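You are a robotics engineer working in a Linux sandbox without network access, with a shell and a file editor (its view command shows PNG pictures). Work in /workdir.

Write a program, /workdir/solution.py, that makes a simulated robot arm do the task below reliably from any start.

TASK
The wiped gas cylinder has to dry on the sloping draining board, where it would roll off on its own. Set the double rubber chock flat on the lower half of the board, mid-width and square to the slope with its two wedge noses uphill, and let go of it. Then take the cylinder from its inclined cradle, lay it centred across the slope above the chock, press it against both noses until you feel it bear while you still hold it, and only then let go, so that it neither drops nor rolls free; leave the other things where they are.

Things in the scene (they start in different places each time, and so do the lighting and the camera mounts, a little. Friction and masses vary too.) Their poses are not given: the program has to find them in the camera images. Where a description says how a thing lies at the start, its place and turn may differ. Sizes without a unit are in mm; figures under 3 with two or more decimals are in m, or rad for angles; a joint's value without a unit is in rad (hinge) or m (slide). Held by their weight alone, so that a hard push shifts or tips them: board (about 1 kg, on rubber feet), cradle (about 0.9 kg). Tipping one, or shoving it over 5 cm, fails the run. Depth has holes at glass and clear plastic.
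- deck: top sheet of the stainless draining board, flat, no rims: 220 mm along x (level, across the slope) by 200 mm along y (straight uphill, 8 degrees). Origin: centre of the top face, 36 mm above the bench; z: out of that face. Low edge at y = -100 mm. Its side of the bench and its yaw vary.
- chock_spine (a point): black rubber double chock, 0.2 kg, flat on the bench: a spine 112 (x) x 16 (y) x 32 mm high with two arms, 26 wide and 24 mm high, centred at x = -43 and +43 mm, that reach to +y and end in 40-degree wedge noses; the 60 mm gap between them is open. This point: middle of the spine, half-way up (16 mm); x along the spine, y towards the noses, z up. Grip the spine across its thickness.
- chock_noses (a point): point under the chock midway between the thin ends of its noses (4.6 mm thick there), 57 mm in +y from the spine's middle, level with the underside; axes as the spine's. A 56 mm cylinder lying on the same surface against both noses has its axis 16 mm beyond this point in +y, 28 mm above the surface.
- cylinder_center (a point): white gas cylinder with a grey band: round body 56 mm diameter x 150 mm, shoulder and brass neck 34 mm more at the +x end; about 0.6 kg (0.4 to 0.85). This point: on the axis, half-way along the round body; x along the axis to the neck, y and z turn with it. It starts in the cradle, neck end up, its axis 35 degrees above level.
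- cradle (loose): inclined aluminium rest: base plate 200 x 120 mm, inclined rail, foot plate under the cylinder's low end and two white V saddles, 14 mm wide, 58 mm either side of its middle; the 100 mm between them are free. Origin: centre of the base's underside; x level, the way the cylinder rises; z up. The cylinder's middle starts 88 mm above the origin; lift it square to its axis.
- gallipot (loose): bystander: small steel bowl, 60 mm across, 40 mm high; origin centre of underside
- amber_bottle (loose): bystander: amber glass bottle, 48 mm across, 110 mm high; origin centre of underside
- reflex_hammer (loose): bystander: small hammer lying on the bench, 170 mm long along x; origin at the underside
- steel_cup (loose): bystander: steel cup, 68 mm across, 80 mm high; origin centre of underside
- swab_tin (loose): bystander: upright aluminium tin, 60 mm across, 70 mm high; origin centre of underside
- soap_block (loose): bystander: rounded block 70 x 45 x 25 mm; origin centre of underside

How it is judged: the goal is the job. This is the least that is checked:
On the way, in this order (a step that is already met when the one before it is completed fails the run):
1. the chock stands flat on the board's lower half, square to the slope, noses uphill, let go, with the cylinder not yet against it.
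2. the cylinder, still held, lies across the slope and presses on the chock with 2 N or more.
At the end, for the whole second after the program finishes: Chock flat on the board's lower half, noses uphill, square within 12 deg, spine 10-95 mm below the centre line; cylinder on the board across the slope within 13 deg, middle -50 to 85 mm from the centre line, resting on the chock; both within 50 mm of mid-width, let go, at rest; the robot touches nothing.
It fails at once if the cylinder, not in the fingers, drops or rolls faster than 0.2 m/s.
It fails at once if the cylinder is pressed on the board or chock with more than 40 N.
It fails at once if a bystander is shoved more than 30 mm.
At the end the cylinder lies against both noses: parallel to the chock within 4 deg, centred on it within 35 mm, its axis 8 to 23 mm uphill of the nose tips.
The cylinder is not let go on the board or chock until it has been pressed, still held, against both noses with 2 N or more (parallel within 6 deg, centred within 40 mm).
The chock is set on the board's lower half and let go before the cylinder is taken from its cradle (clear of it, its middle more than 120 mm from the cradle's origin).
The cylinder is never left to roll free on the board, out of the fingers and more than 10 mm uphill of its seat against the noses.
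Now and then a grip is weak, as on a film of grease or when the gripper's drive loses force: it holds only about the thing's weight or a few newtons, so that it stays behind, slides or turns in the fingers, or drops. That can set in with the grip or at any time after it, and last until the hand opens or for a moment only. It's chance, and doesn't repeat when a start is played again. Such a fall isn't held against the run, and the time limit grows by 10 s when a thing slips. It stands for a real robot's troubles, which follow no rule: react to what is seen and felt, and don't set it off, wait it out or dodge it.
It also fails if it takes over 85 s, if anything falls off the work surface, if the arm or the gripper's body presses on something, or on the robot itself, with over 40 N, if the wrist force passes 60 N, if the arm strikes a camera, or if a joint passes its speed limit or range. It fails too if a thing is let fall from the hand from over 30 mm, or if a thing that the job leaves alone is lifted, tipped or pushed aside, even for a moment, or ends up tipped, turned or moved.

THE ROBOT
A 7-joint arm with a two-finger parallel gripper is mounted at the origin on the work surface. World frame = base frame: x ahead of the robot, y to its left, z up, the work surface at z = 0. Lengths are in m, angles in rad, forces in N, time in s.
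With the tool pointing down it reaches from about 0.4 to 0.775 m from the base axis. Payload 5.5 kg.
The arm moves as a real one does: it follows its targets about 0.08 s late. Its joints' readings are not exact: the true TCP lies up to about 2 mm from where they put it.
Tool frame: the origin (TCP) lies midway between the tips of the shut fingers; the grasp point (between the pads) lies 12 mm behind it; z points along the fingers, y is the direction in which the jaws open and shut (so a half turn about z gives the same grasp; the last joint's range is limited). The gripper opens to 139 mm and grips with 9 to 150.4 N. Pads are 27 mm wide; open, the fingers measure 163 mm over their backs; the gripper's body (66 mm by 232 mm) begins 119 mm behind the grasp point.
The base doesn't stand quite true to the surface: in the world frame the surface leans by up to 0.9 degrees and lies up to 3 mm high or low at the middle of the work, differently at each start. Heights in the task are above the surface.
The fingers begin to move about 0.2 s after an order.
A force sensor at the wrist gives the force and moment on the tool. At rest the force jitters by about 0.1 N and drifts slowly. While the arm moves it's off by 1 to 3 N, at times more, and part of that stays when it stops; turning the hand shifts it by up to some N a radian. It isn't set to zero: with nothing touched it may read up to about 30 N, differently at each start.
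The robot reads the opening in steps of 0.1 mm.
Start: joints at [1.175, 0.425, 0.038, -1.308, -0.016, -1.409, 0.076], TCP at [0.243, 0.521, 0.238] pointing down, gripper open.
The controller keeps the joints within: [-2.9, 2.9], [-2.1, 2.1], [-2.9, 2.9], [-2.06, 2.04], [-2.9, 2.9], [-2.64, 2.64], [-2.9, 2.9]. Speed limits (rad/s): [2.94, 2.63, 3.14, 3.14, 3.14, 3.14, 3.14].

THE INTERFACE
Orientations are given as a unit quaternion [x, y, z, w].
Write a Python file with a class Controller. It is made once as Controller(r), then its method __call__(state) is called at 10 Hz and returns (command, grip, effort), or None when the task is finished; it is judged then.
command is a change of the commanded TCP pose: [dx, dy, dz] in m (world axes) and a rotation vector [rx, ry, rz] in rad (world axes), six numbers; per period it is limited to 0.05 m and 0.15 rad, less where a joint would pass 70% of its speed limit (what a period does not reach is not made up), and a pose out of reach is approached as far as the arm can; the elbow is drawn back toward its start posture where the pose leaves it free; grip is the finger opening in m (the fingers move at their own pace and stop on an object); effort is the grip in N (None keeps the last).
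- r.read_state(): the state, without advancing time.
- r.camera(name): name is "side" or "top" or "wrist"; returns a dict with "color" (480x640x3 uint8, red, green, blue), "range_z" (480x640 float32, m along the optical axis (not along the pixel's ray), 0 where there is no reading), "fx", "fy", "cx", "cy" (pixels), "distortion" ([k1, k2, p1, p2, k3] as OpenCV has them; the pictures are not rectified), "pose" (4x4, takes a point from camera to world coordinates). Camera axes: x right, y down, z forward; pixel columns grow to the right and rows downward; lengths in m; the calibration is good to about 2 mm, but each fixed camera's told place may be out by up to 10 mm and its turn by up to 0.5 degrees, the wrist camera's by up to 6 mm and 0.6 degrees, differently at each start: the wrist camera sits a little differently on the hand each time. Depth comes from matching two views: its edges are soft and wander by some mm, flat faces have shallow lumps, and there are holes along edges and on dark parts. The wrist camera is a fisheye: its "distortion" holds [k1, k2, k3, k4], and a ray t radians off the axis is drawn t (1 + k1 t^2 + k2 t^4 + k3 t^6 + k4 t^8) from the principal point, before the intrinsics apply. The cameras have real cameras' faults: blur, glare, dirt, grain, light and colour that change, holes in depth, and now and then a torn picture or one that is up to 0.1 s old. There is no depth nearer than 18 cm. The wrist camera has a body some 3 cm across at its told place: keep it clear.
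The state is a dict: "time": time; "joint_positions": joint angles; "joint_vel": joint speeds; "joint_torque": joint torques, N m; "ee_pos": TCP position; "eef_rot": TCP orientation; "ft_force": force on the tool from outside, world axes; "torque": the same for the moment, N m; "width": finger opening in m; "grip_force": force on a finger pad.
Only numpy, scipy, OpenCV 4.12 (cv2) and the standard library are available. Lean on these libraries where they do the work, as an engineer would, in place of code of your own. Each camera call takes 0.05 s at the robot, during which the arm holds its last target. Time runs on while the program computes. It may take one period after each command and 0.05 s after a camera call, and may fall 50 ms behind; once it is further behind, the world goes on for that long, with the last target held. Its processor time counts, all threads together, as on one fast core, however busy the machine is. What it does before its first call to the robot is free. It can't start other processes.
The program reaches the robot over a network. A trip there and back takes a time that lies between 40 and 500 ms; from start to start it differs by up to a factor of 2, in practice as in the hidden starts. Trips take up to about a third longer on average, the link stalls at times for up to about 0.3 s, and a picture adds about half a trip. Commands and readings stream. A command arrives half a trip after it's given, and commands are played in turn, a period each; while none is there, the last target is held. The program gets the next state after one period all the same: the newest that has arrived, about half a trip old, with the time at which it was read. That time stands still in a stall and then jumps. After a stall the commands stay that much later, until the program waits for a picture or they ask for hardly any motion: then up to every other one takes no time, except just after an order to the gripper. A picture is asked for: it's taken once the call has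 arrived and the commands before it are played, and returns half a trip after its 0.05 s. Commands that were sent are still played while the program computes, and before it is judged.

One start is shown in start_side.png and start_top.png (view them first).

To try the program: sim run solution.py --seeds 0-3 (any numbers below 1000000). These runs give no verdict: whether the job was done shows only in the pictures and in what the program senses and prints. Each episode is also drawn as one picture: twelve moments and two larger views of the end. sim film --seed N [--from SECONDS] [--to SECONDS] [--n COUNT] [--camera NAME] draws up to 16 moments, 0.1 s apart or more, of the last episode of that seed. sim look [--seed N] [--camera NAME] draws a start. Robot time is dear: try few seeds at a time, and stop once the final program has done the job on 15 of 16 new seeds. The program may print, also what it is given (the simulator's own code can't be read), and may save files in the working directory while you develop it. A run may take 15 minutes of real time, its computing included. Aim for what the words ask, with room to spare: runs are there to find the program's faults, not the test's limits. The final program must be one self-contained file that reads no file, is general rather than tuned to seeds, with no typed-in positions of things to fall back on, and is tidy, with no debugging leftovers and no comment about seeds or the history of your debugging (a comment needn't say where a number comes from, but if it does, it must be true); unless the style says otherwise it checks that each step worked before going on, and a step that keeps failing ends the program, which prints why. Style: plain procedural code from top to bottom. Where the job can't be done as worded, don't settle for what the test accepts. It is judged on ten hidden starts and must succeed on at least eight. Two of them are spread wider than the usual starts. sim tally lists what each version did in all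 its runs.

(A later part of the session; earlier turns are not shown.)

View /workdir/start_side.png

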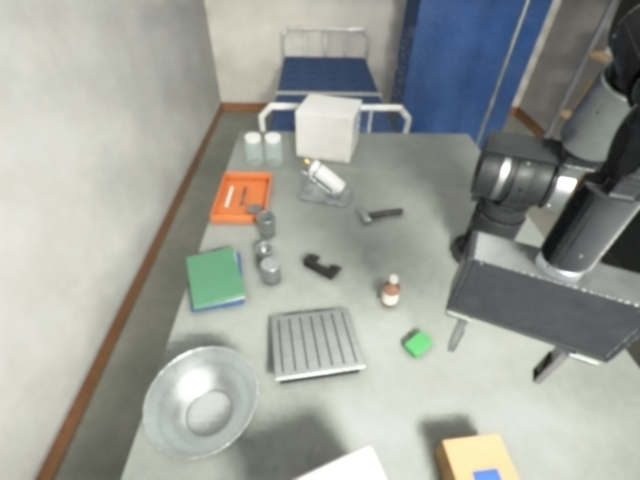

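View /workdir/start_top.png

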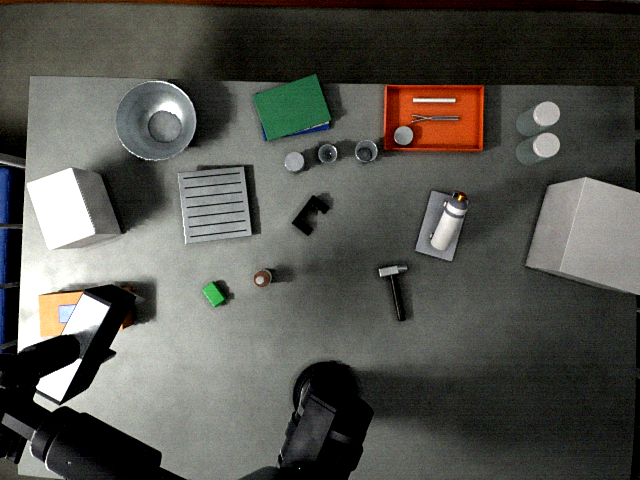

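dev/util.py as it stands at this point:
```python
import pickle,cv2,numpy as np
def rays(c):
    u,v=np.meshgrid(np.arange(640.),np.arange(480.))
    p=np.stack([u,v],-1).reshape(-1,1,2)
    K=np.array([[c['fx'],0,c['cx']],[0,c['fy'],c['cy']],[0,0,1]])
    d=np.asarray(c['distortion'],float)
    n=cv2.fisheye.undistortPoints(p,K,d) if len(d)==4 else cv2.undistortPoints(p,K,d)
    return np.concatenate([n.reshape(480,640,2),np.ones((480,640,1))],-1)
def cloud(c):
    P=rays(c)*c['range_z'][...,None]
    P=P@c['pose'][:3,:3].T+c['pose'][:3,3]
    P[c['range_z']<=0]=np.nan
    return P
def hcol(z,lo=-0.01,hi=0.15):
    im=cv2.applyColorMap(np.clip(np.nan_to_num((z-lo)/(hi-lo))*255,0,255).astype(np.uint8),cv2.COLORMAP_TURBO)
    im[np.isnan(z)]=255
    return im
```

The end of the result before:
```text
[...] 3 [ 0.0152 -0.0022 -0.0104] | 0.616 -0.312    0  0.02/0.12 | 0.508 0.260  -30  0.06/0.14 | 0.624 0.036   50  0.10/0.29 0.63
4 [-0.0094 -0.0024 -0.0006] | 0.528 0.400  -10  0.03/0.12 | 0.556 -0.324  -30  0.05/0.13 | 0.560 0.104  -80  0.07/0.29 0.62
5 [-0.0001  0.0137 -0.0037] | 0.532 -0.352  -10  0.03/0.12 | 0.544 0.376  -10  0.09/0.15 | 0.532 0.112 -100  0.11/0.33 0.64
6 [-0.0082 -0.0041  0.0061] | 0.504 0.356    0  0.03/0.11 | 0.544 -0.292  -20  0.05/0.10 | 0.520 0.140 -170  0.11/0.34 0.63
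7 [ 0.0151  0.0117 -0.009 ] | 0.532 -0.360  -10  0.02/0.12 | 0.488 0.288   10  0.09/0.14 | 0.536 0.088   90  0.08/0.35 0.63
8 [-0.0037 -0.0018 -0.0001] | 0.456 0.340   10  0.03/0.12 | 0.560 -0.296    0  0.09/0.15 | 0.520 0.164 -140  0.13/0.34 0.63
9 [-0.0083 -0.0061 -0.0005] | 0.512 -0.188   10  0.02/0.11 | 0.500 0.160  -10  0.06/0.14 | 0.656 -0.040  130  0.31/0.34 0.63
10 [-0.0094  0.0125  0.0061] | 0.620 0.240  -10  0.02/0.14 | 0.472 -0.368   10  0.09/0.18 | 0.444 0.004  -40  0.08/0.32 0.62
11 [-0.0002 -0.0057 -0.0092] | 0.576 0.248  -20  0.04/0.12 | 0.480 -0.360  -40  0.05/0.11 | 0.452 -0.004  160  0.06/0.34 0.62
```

```bash
cd /workdir; cat dev/per.py > dev/look.py; cat >> dev/look.py <<'E'
import pickle,os
DOWN=Rotation.from_euler('x',np.pi)
def ori(yaw,tilt=np.zeros(3)): return Rotation.from_rotvec(tilt)*Rotation.from_euler('z',yaw)*DOWN
class Controller:
    def __init__(s,r):
        s.r=r; s.g=s.run(); s.log=[]; s.shots=[]
    def __call__(s,st):
        s.st=st; o=next(s.g,None)
        if o is None: pickle.dump((s.log,s.shots),open('/workdir/data/last.pkl','wb'))
        else: s.log.append((st,s.p.copy(),s.R.as_quat()))
        return o
    def move(s,p,yaw,T):
        p0,y0=s.p.copy(),s.yaw; n=int(T*10)
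        for k in range(1,n+1):
            u=k/n;u=u*u*(3-2*u)
            q=p0+(p-p0)*u; s.yaw=y0+(yaw-y0)*u; R=ori(s.yaw)
            c=np.r_[q-s.p,(R*s.R.inv()).as_rotvec()]; s.p=q;s.R=R
            yield c,0.139,None
    def wait(s,n):
        for i in range(n): yield np.zeros(6),0.139,None
    def run(s):
        s.p=s.st['ee_pos'].copy(); s.R=Rotation.from_quat(s.st['eef_rot']); x=s.R.apply([1,0,0]); s.yaw=np.arctan2(x[1],x[0])
        L=[take_cloud(s.r.camera('top'),'top',1) for n in range(2)]
        p,seen,g=[np.concatenate(a) for a in zip(*L)]
        w=(abs(p[:,0]-0.5)<0.3)&(abs(p[:,1])<0.55)&seen
        pl=fit_plane(p[w][::10],(0.02,0.01,0.007,0.007))
        H=raster(p[:,:2],p[:,2]-p[:,:2]@pl[:2]-pl[2])
        F=[]
        for sh,half in((board_shape,.17),(chock_shape,.105),(cradled_shape,.115)):
            E=match(H,sh,half); k,a,b=np.unravel_index(E.argmin(),E.shape)
            F.append((MAP_LOW+CELL*np.array([a,b]),np.radians((k*10+180)%360-180)))
        for j,((xy,yaw),z,back) in enumerate(zip(F,(0.22,0.12,0.24),(0.065,0.04,0.065))):
            y=yaw if j!=1 else np.clip(yaw,-2.5,2.5)
            t=np.r_[xy-back*np.array([np.cos(y),np.sin(y)]),0.24]
            yield from s.move(t,y,3.0)
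            t[2]=z
            yield from s.move(t,y,0.8)
            yield from s.wait(4)
            s.shots.append((xy,yaw,s.r.camera('wrist'),s.r.camera('wrist'),s.r.read_state()))
            yield from s.wait(3)
            t=t.copy(); t[2]=0.24
            yield from s.move(t,y,0.8)
E
for s in 2 8 9 11; do sim run dev/look.py --seeds $s-$s; mv data/last.pkl data/l$s.pkl; done
cat > dev/m3.py <<'E'
from util import *
from scipy.spatial.transform import Rotation as Ro
np.set_printoptions(precision=2,suppress=True,linewidth=200)
rows=[]
for s in (2,8,9,11):
    log,sh=pickle.load(open(f'data/l{s}.pkl','rb'))
    rows.append(np.hstack([x[2]['color'][:340,:,::-1] for x in sh])); rows.append(np.hstack([hcol(cloud(x[2])[:340,:,2],hi=h) for x,h in zip(sh,(.07,.05,.17))]))
cv2.imwrite('pics/w.png',np.vstack(rows))
log,sh=pickle.load(open(f'data/l8.pkl','rb'))
for st,p,q in log[::2]: print('%.2f'%st['time'],(st['ee_pos']-p)*1000,np.degrees((Ro.from_quat(st['eef_rot'])*Ro.from_quat(q).inv()).as_rotvec()),st['ft_force'],st['torque'],st['joint_positions'])
E
python3 dev/m3.py
```

View /workdir/pics/w.png

```text
seed 2: ran (19.22 s, 0.68 s of it while the program computed)
  peaks (forces smoothed over 0.04 s; joint_speed as a share of its limit): {'wrist_N': 2.11, 'joint_speed': 0.2}
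seed 2 drawn, picture: /workdir/pics/film_13_2.png
1 run
seed 8: ran (19.41 s, 0.67 s of it while the program computed)
  peaks (forces smoothed over 0.04 s; joint_speed as a share of its limit): {'wrist_N': 2.6, 'joint_speed': 0.52}
seed 8 drawn, picture: /workdir/pics/film_14_8.png
1 run
seed 9: ran (19.16 s, 0.65 s of it while the program computed)
  peaks (forces smoothed over 0.04 s; joint_speed as a share of its limit): {'wrist_N': 2.12, 'joint_speed': 0.45}
seed 9 drawn, picture: /workdir/pics/film_15_9.png
1 run
seed 11: ran (19.3 s, 0.65 s of it while the program computed)
  peaks (forces smoothed over 0.04 s; joint_speed as a share of its limit): {'wrist_N': 2.19, 'joint_speed': 0.54}
seed 11 drawn, picture: /workdir/pics/film_16_11.png
1 run
0.00 [-0.49  0.63 -0.01] [-0.06  0.04  0.18] [-0.22  0.74 10.86] [-0.09  0.17 -0.02] [ 1.17  0.43  0.04 -1.31 -0.02 -1.41  0.08]
1.16 [-4.17  5.2  -0.22] [-0.07  0.04  1.51] [-0.03  1.35 10.71] [-0.07  0.18 -0.01] [ 1.17  0.43  0.04 -1.31 -0.02 -1.41  0.08]
1.36 [-8.36 10.61 -0.08] [-0.01 -0.01  2.99] [ 0.99  1.22 11.01] [-0.06  0.19 -0.02] [ 1.17  0.42  0.03 -1.32 -0.01 -1.4   0.09]
1.56 [-11.1  14.7   0.4] [ 0.04 -0.04  4.13] [ 0.12  1.75 11.65] [-0.07  0.18 -0.02] [ 1.16  0.41  0.02 -1.33 -0.01 -1.4   0.11]
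1.76 [-13.53  18.03   0.45] [ 0.05 -0.05  5.08] [-0.05  1.41  9.78] [-0.06  0.19 -0.02] [ 1.15  0.4  -0.   -1.34  0.   -1.39  0.14]
1.96 [-15.49  20.61   0.44] [ 0.05 -0.06  5.81] [ 0.57  1.64 10.9 ] [-0.06  0.19 -0.02] [ 1.14  0.39 -0.02 -1.36  0.01 -1.39  0.17]
2.16 [-16.85  22.37   0.44] [ 0.05 -0.06  6.32] [ 0.37  0.77 10.37] [-0.05  0.19 -0.02] [ 1.12  0.38 -0.05 -1.38  0.02 -1.38  0.21]
2.20 [-28.85  37.8    0.27] [ 0.05 -0.06 10.73] [-0.3   0.81 11.12] [-0.03  0.19 -0.02] [ 1.12  0.38 -0.05 -1.38  0.02 -1.38  0.22]
2.56 [-28.11  37.22   0.5 ] [ 0.1  -0.07 10.42] [-1.73  3.39 10.83] [0.23 0.36 0.01] [ 1.09  0.37 -0.08 -1.4   0.03 -1.37  0.27]
2.76 [-28.74  37.25  -0.18] [-0.02 -0.05 10.58] [-2.31  1.48 10.44] [-0.04  0.17 -0.02] [ 1.07  0.36 -0.1  -1.41  0.04 -1.37  0.32]
2.95 [-27.08  35.66   0.49] [ 0.04 -0.09 10.14] [0.65 0.83 9.79] [ 0.    0.19 -0.02] [ 1.04  0.35 -0.12 -1.42  0.04 -1.37  0.36]
3.16 [-24.02  31.6    0.26] [ 0.02 -0.07  8.97] [-0.13  1.89 10.21] [ 0.02  0.18 -0.02] [ 1.01  0.35 -0.14 -1.43  0.05 -1.36  0.4 ]
3.35 [-20.94  27.61   0.3 ] [ 0.01 -0.07  7.82] [ 0.74  0.99 10.01] [ 0.02  0.18 -0.02] [ 0.99  0.35 -0.16 -1.44  0.05 -1.36  0.44]
3.56 [-15.74  20.92   0.37] [ 0.01 -0.07  5.91] [-0.73  2.25 10.64] [ 0.04  0.16 -0.02] [ 0.96  0.35 -0.17 -1.44  0.06 -1.36  0.48]
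3.76 [-10.01  13.54   0.43] [ 0.   -0.07  3.79] [ 0.03  0.5  11.55] [ 0.04  0.15 -0.03] [ 0.93  0.34 -0.18 -1.44  0.06 -1.36  0.51]
3.96 [-3.74  5.45  1.38] [ 0.01 -0.07  1.48] [ 0.3   1.74 10.71] [ 0.06  0.16 -0.02] [ 0.91  0.34 -0.18 -1.44  0.06 -1.36  0.53]
4.16 [-0.21  0.71  6.92] [ 0.04 -0.05  0.1 ] [-0.4   1.1  10.65] [ 0.04  0.15 -0.02] [ 0.9   0.34 -0.18 -1.44  0.06 -1.36  0.54]
4.36 [ 0.2   0.55 13.28] [ 0.04 -0.08 -0.01] [-0.55  1.67 10.92] [ 0.08  0.18 -0.02] [ 0.89  0.34 -0.17 -1.45  0.06 -1.36  0.55]
4.56 [ 0.14  0.55 13.5 ] [ 0.05 -0.1   0.01] [-0.35  1.95 11.2 ] [ 0.08  0.18 -0.02] [ 0.88  0.34 -0.16 -1.46  0.05 -1.34  0.55]
4.76 [0.27 0.46 7.57] [ 0.08 -0.13  0.  ] [-0.36  1.81 10.43] [ 0.07  0.18 -0.03] [ 0.88  0.34 -0.15 -1.48  0.05 -1.32  0.55]
4.96 [0.14 0.28 1.51] [ 0.   -0.07 -0.  ] [-1.04  1.94 10.6 ] [ 0.08  0.17 -0.02] [ 0.87  0.34 -0.14 -1.49  0.05 -1.31  0.55]
5.15 [ 0.19  0.24 -0.02] [-0.05 -0.03 -0.  ] [-0.35  1.09 11.08] [ 0.09  0.17 -0.02] [ 0.87  0.34 -0.14 -1.49  0.05 -1.31  0.56]
5.83 [0.24 0.25 0.53] [-0.01 -0.07 -0.01] [-0.16  1.62 11.07] [ 0.07  0.17 -0.01] [ 0.86  0.34 -0.12 -1.5   0.04 -1.31  0.56]
6.03 [ 0.21  0.39 -2.55] [ 0.   -0.07  0.01] [-0.37  1.27 10.96] [ 0.09  0.17 -0.02] [ 0.86  0.34 -0.12 -1.5   0.04 -1.31  0.56]
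6.23 [ 0.15  0.2  -7.95] [-0.   -0.07 -0.01] [-0.86  1.48 10.72] [ 0.06  0.19 -0.02] [ 0.85  0.33 -0.11 -1.5   0.04 -1.31  0.56]
6.42 [ 0.26  0.3  -8.33] [ 0.01 -0.08 -0.  ] [-0.46  1.25 10.73] [ 0.08  0.17 -0.01] [ 0.85  0.33 -0.1  -1.49  0.03 -1.33  0.57]
6.63 [ 0.35  0.4  -3.74] [ 0.03 -0.09 -0.  ] [-0.61  2.03 11.02] [ 0.07  0.17 -0.02] [ 0.84  0.32 -0.1  -1.47  0.03 -1.35  0.57]
6.83 [-1.71  2.17  0.4 ] [ 0.02 -0.09  1.91] [-0.56  1.19 10.89] [ 0.08  0.17 -0.01] [ 0.84  0.32 -0.09 -1.47  0.03 -1.36  0.57]
7.03 [-6.5   6.35  1.03] [ 0.04 -0.11  6.02] [-0.56  2.65 10.58] [ 0.12  0.21 -0.01] [ 0.83  0.32 -0.09 -1.47  0.03 -1.36  0.59]
7.23 [-10.06   9.57   1.73] [ 0.04 -0.19  9.69] [-1.52  1.49  9.95] [ 0.1   0.18 -0.01] [ 0.83  0.32 -0.1  -1.46  0.03 -1.36  0.66]
7.43 [-13.36  12.33   1.55] [ 0.01 -0.17 12.71] [-2.04  1.73 10.01] [ 0.13  0.16 -0.01] [ 0.82  0.33 -0.12 -1.45  0.04 -1.36  0.76]
7.63 [-15.92  14.52   1.56] [-0.01 -0.17 15.08] [-1.24  2.52  9.16] [ 0.15  0.14 -0.01] [ 0.81  0.35 -0.15 -1.43  0.05 -1.36  0.9 ]
7.83 [-17.78  16.09   1.55] [-0.03 -0.16 16.8 ] [-1.18  2.29 12.41] [ 0.16  0.11 -0.01] [ 0.8   0.36 -0.18 -1.41  0.06 -1.37  1.07]
8.03 [-18.93  17.05   1.53] [-0.05 -0.14 17.87] [-0.8   3.08 10.64] [ 0.18  0.05 -0.  ] [ 0.78  0.38 -0.21 -1.39  0.08 -1.38  1.26]
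8.23 [-19.38  17.4    1.5 ] [-0.06 -0.12 18.29] [-2.59  1.21 12.02] [0.18 0.   0.  ] [ 0.76  0.41 -0.24 -1.36  0.09 -1.38  1.47]
8.43 [-19.12  17.13   1.44] [-0.07 -0.09 18.05] [ 0.11  3.56 10.47] [ 0.18 -0.04  0.  ] [ 0.74  0.43 -0.27 -1.33  0.11 -1.39  1.68]
8.63 [-18.14  16.26   1.39] [-0.08 -0.07 17.16] [-0.55  3.28 12.67] [ 0.16 -0.09  0.02] [ 0.71  0.46 -0.3  -1.29  0.13 -1.41  1.89]
8.83 [-16.46  14.77   1.32] [-0.08 -0.05 15.62] [-0.67  2.23  8.14] [ 0.13 -0.14  0.02] [ 0.68  0.49 -0.32 -1.26  0.15 -1.42  2.09]
9.03 [-14.07  12.66   1.24] [-0.08 -0.02 13.43] [ 2.26  1.79 10.55] [ 0.09 -0.15  0.02] [ 0.66  0.51 -0.33 -1.23  0.16 -1.43  2.28]
9.23 [-10.97   9.95   1.17] [-0.08 -0.01 10.59] [0.11 2.17 9.6 ] [ 0.06 -0.17  0.02] [ 0.63  0.53 -0.34 -1.2   0.17 -1.44  2.44]
9.43 [-6.99  5.88  1.26] [-0.11 -0.02  7.03] [0.78 1.83 9.34] [ 0.   -0.2   0.03] [ 0.61  0.54 -0.34 -1.18  0.17 -1.45  2.58]
9.62 [-2.79  2.48  1.29] [-0.03 -0.01  3.05] [ 1.14  1.54 11.3 ] [ 0.01 -0.2   0.03] [ 0.59  0.55 -0.33 -1.17  0.17 -1.45  2.67]
9.83 [-0.07  0.45 19.83] [-0.02  0.02  0.4 ] [ 1.43  1.74 11.04] [-0.   -0.21  0.03] [ 0.58  0.55 -0.33 -1.16  0.17 -1.45  2.71]
10.03 [ 1.17  0.24 53.55] [ 0.   -0.08 -0.05] [ 1.23  2.29 12.37] [ 0.05 -0.22  0.03] [ 0.58  0.55 -0.33 -1.18  0.17 -1.43  2.72]
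10.23 [ 0.98 -0.95 59.92] [-0.07 -0.03 -0.13] [ 2.06  1.39 11.91] [ 0.01 -0.19  0.04] [ 0.58  0.57 -0.33 -1.25  0.18 -1.35  2.71]
10.43 [ 0.18 -0.9  34.48] [-0.13  0.1  -0.1 ] [ 0.88  2.14 10.1 ] [ 0.   -0.19  0.03] [ 0.58  0.6  -0.32 -1.32  0.19 -1.25  2.7 ]
10.63 [-1.1  -0.17  3.55] [-0.19  0.27  0.  ] [0.6  1.99 9.7 ] [ 0.01 -0.16  0.03] [ 0.58  0.62 -0.31 -1.37  0.19 -1.19  2.69]
10.82 [-0.17  0.54 -0.35] [-0.07  0.16  0.03] [ 0.69  1.96 10.89] [ 0.01 -0.21  0.03] [ 0.57  0.62 -0.3  -1.37  0.19 -1.18  2.7 ]
11.40 [0.37 0.35 0.85] [-0.02  0.04 -0.01] [ 0.85  1.94 10.76] [ 0.01 -0.18  0.03] [ 0.57  0.62 -0.29 -1.38  0.18 -1.17  2.7 ]
11.60 [ 0.05  0.39 -4.93] [-0.06  0.1   0.01] [ 0.87  1.85 10.72] [ 0.01 -0.18  0.03] [ 0.57  0.62 -0.29 -1.38  0.18 -1.17  2.7 ]
11.80 [ -0.08   0.07 -35.65] [-0.08  0.1  -0.02] [ 0.88  0.93 10.21] [-0.   -0.2   0.02] [ 0.56  0.61 -0.28 -1.38  0.17 -1.18  2.71]
12.00 [ -0.22   0.1  -52.95] [-0.09  0.16 -0.01] [ 1.67  3.39 10.1 ] [ 0.01 -0.2   0.04] [ 0.56  0.59 -0.27 -1.34  0.16 -1.24  2.72]
12.20 [  0.67   0.45 -41.11] [ 0.   -0.04 -0.  ] [-0.49  1.81 11.45] [ 0.   -0.18  0.03] [ 0.55  0.55 -0.27 -1.27  0.14 -1.33  2.73]
12.40 [ 1.39  2.05 -8.79] [ 0.05 -0.16 -0.47] [ 1.52  0.27 11.9 ] [-0.   -0.16  0.02] [ 0.54  0.53 -0.26 -1.2   0.13 -1.42  2.74]
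12.60 [ 2.46 13.32  1.41] [ 0.02 -0.07 -3.68] [ 0.6   1.86 10.89] [ 0.05 -0.17  0.03] [ 0.54  0.53 -0.25 -1.18  0.13 -1.44  2.74]
12.80 [ 2.39 26.33 -0.62] [-0.15  0.25 -7.29] [ 1.39  1.75 11.56] [ 0.07 -0.19  0.02] [ 0.52  0.52 -0.25 -1.2   0.12 -1.44  2.68]
12.99 [ 3.95 38.21 -0.3 ] [ -0.14   0.22 -10.71] [0.8  1.93 9.37] [ 0.08 -0.19  0.03] [ 0.49  0.5  -0.23 -1.23  0.11 -1.43  2.56]
13.20 [ 5.   45.87  0.16] [ -0.11   0.18 -12.95] [-0.43  1.95  9.48] [ 0.09 -0.18  0.03] [ 0.42  0.46 -0.19 -1.28  0.09 -1.41  2.38]
13.40 [ 5.87 52.42  0.37] [ -0.11   0.15 -14.87] [-0.98  2.48 10.52] [ 0.11 -0.17  0.02] [ 0.35  0.42 -0.16 -1.33  0.07 -1.4   2.14]
13.60 [ 6.48 56.89  0.56] [ -0.1    0.12 -16.18] [ 1.42  2.5  10.54] [ 0.14 -0.15  0.02] [ 0.25  0.39 -0.13 -1.37  0.05 -1.39  1.87]
13.80 [ 6.82 59.22  0.71] [ -0.09   0.09 -16.89] [ 2.29  3.67 11.59] [ 0.16 -0.11  0.02] [ 0.15  0.37 -0.1  -1.4   0.04 -1.38  1.57]
14.00 [ 6.86 59.44  0.8 ] [ -0.08   0.06 -17.  ] [ 0.84  2.84 12.16] [ 0.17 -0.08  0.01] [ 0.05  0.35 -0.08 -1.42  0.03 -1.37  1.24]
14.20 [ 6.64 57.52  0.81] [ -0.07   0.04 -16.5 ] [-0.82  1.96 12.38] [ 0.17 -0.02  0.  ] [-0.06  0.34 -0.05 -1.43  0.02 -1.37  0.92]
14.40 [ 6.37 53.42  1.27] [ -0.06  -0.13 -15.4 ] [ 0.61  3.58 11.4 ] [0.16 0.   0.  ] [-0.17  0.35 -0.03 -1.42  0.01 -1.37  0.6 ]
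14.60 [ 5.59 47.25  1.45] [ -0.07  -0.15 -13.68] [ 0.01  2.62 10.94] [ 0.15  0.06 -0.01] [-0.27  0.36 -0.   -1.41  0.   -1.38  0.3 ]
14.75 [ 5.61 48.25  1.28] [ -0.06  -0.13 -14.02] [0.05 2.36 9.41] [ 0.12  0.1  -0.  ] [-0.34  0.37  0.02 -1.39 -0.01 -1.38  0.1 ]
15.00 [ 3.07 28.6   1.14] [-0.06 -0.12 -8.42] [-1.06  0.99 12.65] [ 0.1   0.13 -0.01] [-0.43  0.39  0.04 -1.36 -0.02 -1.4  -0.17]
15.20 [ 1.43 16.12  0.99] [-0.05 -0.1  -4.88] [-0.61  2.04  9.68] [ 0.07  0.15 -0.02] [-0.49  0.4   0.06 -1.33 -0.03 -1.4  -0.33]
15.40 [-0.24  3.18  0.84] [-0.04 -0.09 -1.21] [-0.7   2.17  9.96] [ 0.06  0.15 -0.01] [-0.52  0.41  0.07 -1.32 -0.03 -1.41 -0.43]
15.60 [-0.21 -0.11  0.81] [-0.03 -0.09 -0.08] [-0.64  1.4  10.87] [ 0.06  0.18 -0.02] [-0.52  0.42  0.07 -1.31 -0.03 -1.41 -0.45]
15.80 [0.24 0.19 0.92] [-0.05 -0.09  0.03] [-0.36  1.52 10.81] [ 0.1   0.15 -0.01] [-0.52  0.42  0.07 -1.31 -0.03 -1.41 -0.45]
15.99 [0.27 0.32 0.68] [-0.02 -0.07  0.02] [-0.37  1.61 10.66] [ 0.1   0.14 -0.02] [-0.52  0.42  0.07 -1.31 -0.03 -1.41 -0.45]
16.20 [0.26 0.32 0.63] [-0.01 -0.07  0.01] [-0.35  1.65 10.74] [ 0.1   0.14 -0.02] [-0.52  0.42  0.07 -1.31 -0.03 -1.41 -0.45]
16.40 [0.26 0.32 0.62] [-0.01 -0.07  0.  ] [-0.44  1.52 10.77] [ 0.1   0.15 -0.02] [-0.52  0.42  0.07 -1.31 -0.03 -1.41 -0.45]
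16.60 [0.25 0.32 0.61] [-0.01 -0.07 -0.  ] [-0.44  1.64 10.81] [ 0.11  0.15 -0.02] [-0.52  0.42  0.06 -1.31 -0.03 -1.41 -0.45]
17.13 [0.24 0.32 0.62] [-0.01 -0.08 -0.  ] [-0.29  1.83 10.97] [ 0.1   0.15 -0.02] [-0.51  0.42  0.06 -1.31 -0.03 -1.41 -0.45]
17.33 [0.28 0.29 0.64] [-0.01 -0.08 -0.  ] [-0.49  1.69 11.02] [ 0.11  0.15 -0.02] [-0.51  0.42  0.06 -1.31 -0.02 -1.41 -0.46]
17.53 [0.31 0.31 0.58] [-0.01 -0.08 -0.  ] [-0.53  1.65 10.79] [ 0.11  0.14 -0.02] [-0.51  0.42  0.06 -1.31 -0.02 -1.41 -0.46]
17.73 [0.21 0.35 0.62] [-0.   -0.07 -0.  ] [-0.43  1.61 10.68] [ 0.11  0.15 -0.02] [-0.51  0.42  0.06 -1.3  -0.02 -1.41 -0.46]
17.93 [0.22 0.33 0.61] [-0.01 -0.07 -0.  ] [-0.54  1.51 10.77] [ 0.1   0.15 -0.02] [-0.51  0.42  0.06 -1.3  -0.02 -1.41 -0.46]
```

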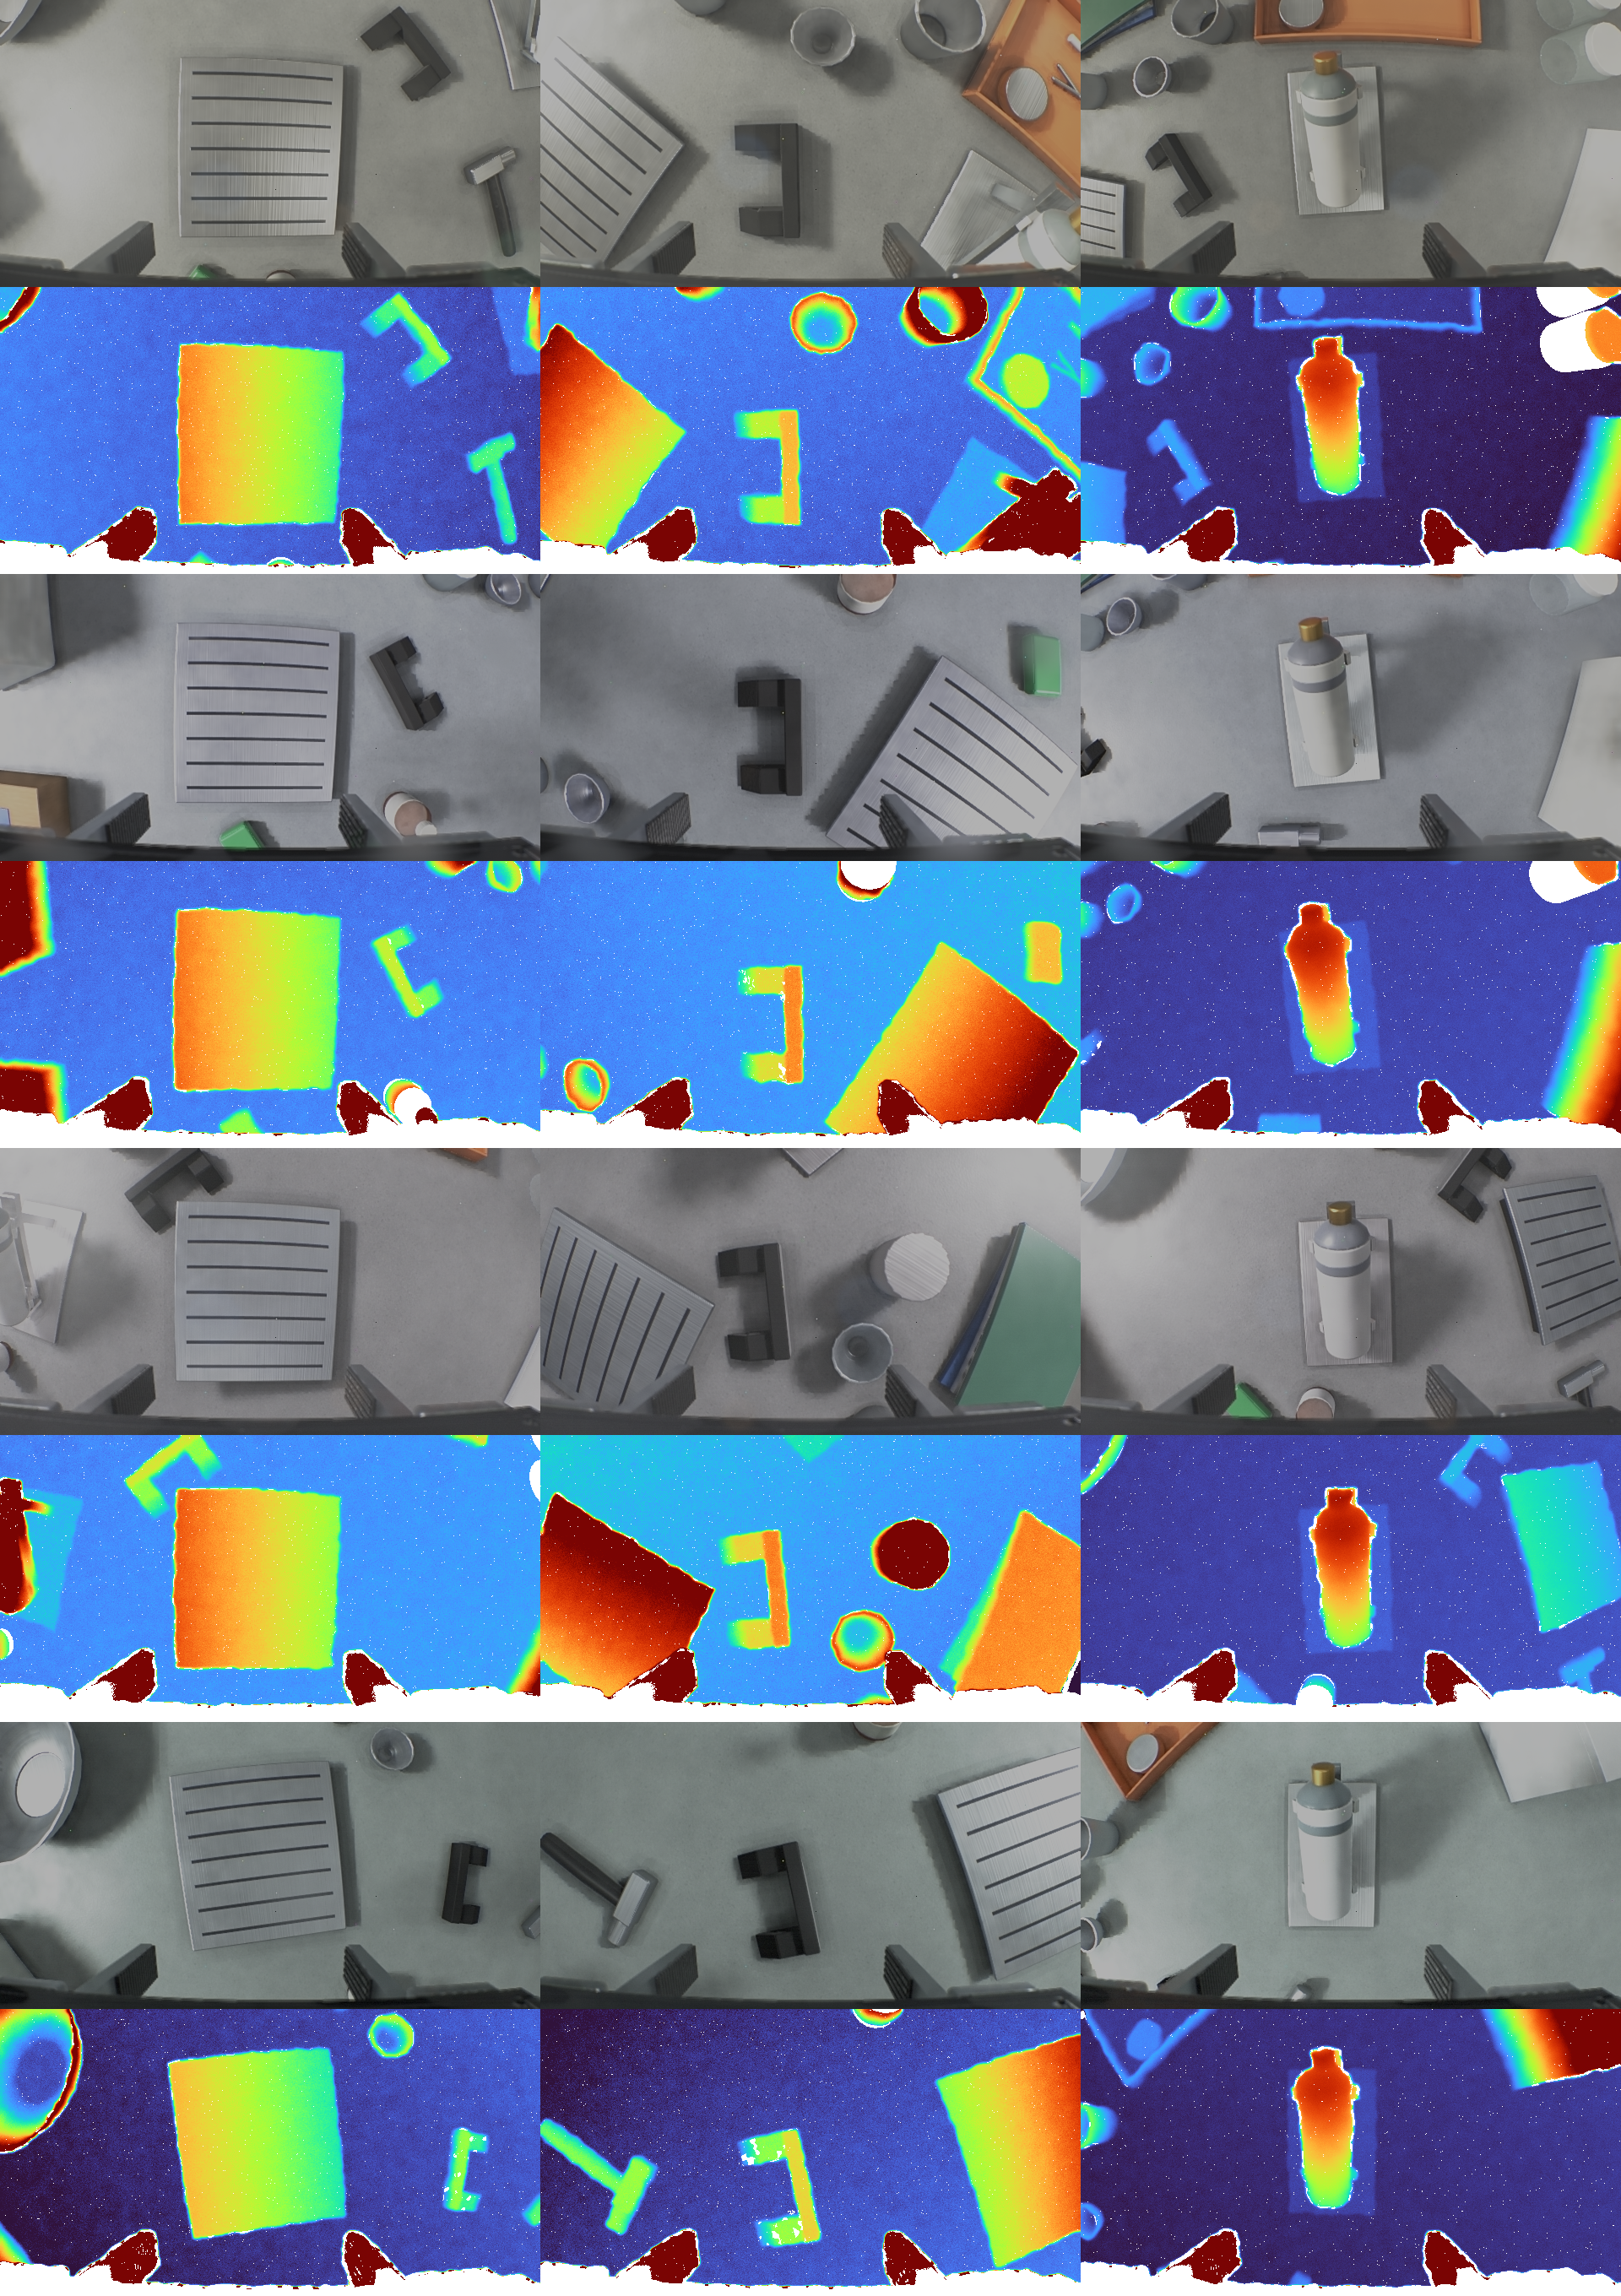

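```bash
cd /workdir; cat > dev/t2.py <<'E'
from util import *
from scipy.spatial.transform import Rotation as Ro
from scipy.optimize import least_squares
np.set_printoptions(precision=2,suppress=True,linewidth=200)
def off(c,s):
    R=Ro.from_quat(s['eef_rot']).as_matrix()
    p=((cloud(c)-s['ee_pos'])@R).reshape(-1,3)
    p=p[(p[:,2]>-0.055)&(p[:,2]<-0.02)&(abs(p[:,0])<0.03)&(abs(abs(p[:,1])-s['width']/2)<0.025)]
    o=[]
    for sg in(1,-1):
        q=p[p[:,1]*sg>0]
        fx=np.percentile(q[:,0],85)
        y=np.median(q[(q[:,0]<fx-0.005)&(q[:,0]>fx-0.018),1])
        x=np.median(q[((q[:,1]-y)*sg>0.003)&((q[:,1]-y)*sg<0.009),0])
        o+=[fx,x,y]
    return np.array(o)*1000
O=[]
for i in range(12):
    d=pickle.load(open(f'data/s{i}.pkl','rb')); O.append(off(d['wrist'],d['state'])); print(i,O[-1])
print(np.mean(O,0))
im=np.full((4*240,1500,3),255,np.uint8)
for k,s in enumerate((2,8,9,11)):
    log,sh=pickle.load(open(f'data/l{s}.pkl','rb'))
    for x in sh: print(s,off(x[2],x[4]),off(x[3],x[4]))
    xy,yaw,c,_,st=sh[2]
    p=cloud(c).reshape(-1,3); p=p[np.isfinite(p[:,0])]
    def f(v,p):
        a=Ro.from_euler('zy',[0,-v[3]]).apply([1,0,0]); R=Ro.from_euler('ZY',[v[4],-v[3]])
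        q=R.inv().apply(p-v[:3]); return q[:,0],np.hypot(q[:,1],q[:,2]),q
    v=np.r_[xy,0.088,0.61,yaw]
    for tol in(0.02,0.008,0.004):
        t,r,q=f(v,p); m=(abs(t)<0.05)&(abs(r-0.028)<tol)&(q[:,2]>0.005)
        v=least_squares(lambda v:np.r_[f(v,p[m])[1]-0.028,np.mean(f(v,p[m])[0])],v,loss='soft_l1',f_scale=.001).x
    print(v[:3]*1000,np.degrees(v[3:]),np.std(f(v,p[m])[1])*1000)
    t,r,q=f(v,p); m=(abs(t)<0.14)&(r<0.045)
    im[(k*240+230-r[m]*5000).astype(int),(750+t[m]*5000).astype(int)]=0
for x in range(50,1500,100): im[:,x]=(0,0,255)
for k in range(4):
  for y in range(0,5): im[k*240+230-y*50]=(255,200,200)
cv2.imwrite('pics/f.png',im)
E
python3 dev/t2.py
```

View /workdir/pics/f.png

```text
0 [ 11.51  11.66  70.25  10.15  10.4  -67.94]
1 [ 11.56  11.51  64.71  11.04  11.3  -73.79]
2 [  9.16   9.16  70.13   9.84  10.1  -68.31]
3 [ 14.1   14.11  69.54  14.19  14.44 -69.82]
4 [ 15.69  15.67  68.92  14.15  14.36 -69.7 ]
5 [ 18.66  18.59  70.55  18.43  18.72 -67.76]
6 [ 13.73  13.82  71.2   12.65  13.   -67.82]
7 [ 13.64  13.68  68.29  12.76  13.1  -71.09]
8 [ 12.32  12.35  67.67  12.68  12.91 -70.84]
9 [ 15.06  15.13  71.4   14.44  14.57 -66.26]
10 [ 11.05  11.09  65.26  10.16  10.52 -73.67]
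11 [  9.1    9.14  71.93   9.78  10.18 -67.44]
[ 12.96  12.99  69.16  12.52  12.8  -69.54]
2 [  9.11   9.1   70.4    9.45   9.73 -68.44] [  9.48   9.48  70.13   9.62   9.88 -68.31]
2 [  9.35   9.25  70.     9.77  10.06 -68.57] [  9.39   9.37  70.24   9.84  10.09 -68.7 ]
2 [  9.26   9.25  69.85   9.46   9.69 -68.33] [  9.3    9.36  70.45   9.65   9.92 -68.31]
[ 633.79 -278.23   95.96] [35.49  3.78] 0.7287928784903204
8 [ 12.16  12.19  67.77  12.58  12.88 -70.79] [ 12.41  12.43  67.65  12.58  12.79 -70.98]
8 [ 12.19  12.23  67.87  12.82  13.07 -71.03] [ 12.43  12.48  67.52  12.85  13.06 -70.98]
8 [ 12.31  12.32  67.67  12.63  12.94 -71.  ] [ 12.25  12.28  67.85  12.66  12.9  -70.84]
[ 567.25 -284.1    95.79] [34.63  5.99] 0.7875627213420152
9 [ 15.3   15.38  71.52  14.43  14.56 -66.68] [ 15.13  15.13  71.63  14.19  14.29 -66.28]
9 [ 14.97  14.99  71.63  14.43  14.7  -66.25] [ 14.57  14.62  71.68  14.43  14.54 -66.36]
9 [ 15.04  15.05  71.43  14.31  14.46 -66.22] [ 14.98  14.96  71.55  14.03  14.11 -66.49]
[507.92 144.1  102.27] [34.55 -6.91] 0.7429897315926433
11 [  9.29   9.34  71.98   9.6    9.9  -67.39] [  9.31   9.37  71.85   9.67   9.95 -67.25]
11 [  9.44   9.45  71.71   9.66  10.01 -67.67] [  9.25   9.3   71.89   9.56   9.89 -67.52]
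11 [  9.36   9.4   71.93   9.25   9.57 -67.66] [  9.01   9.02  71.9    9.59   9.88 -67.38]
[ 497.53 -358.31   91.17] [ 35.56 -38.7 ] 0.813383788096106
```

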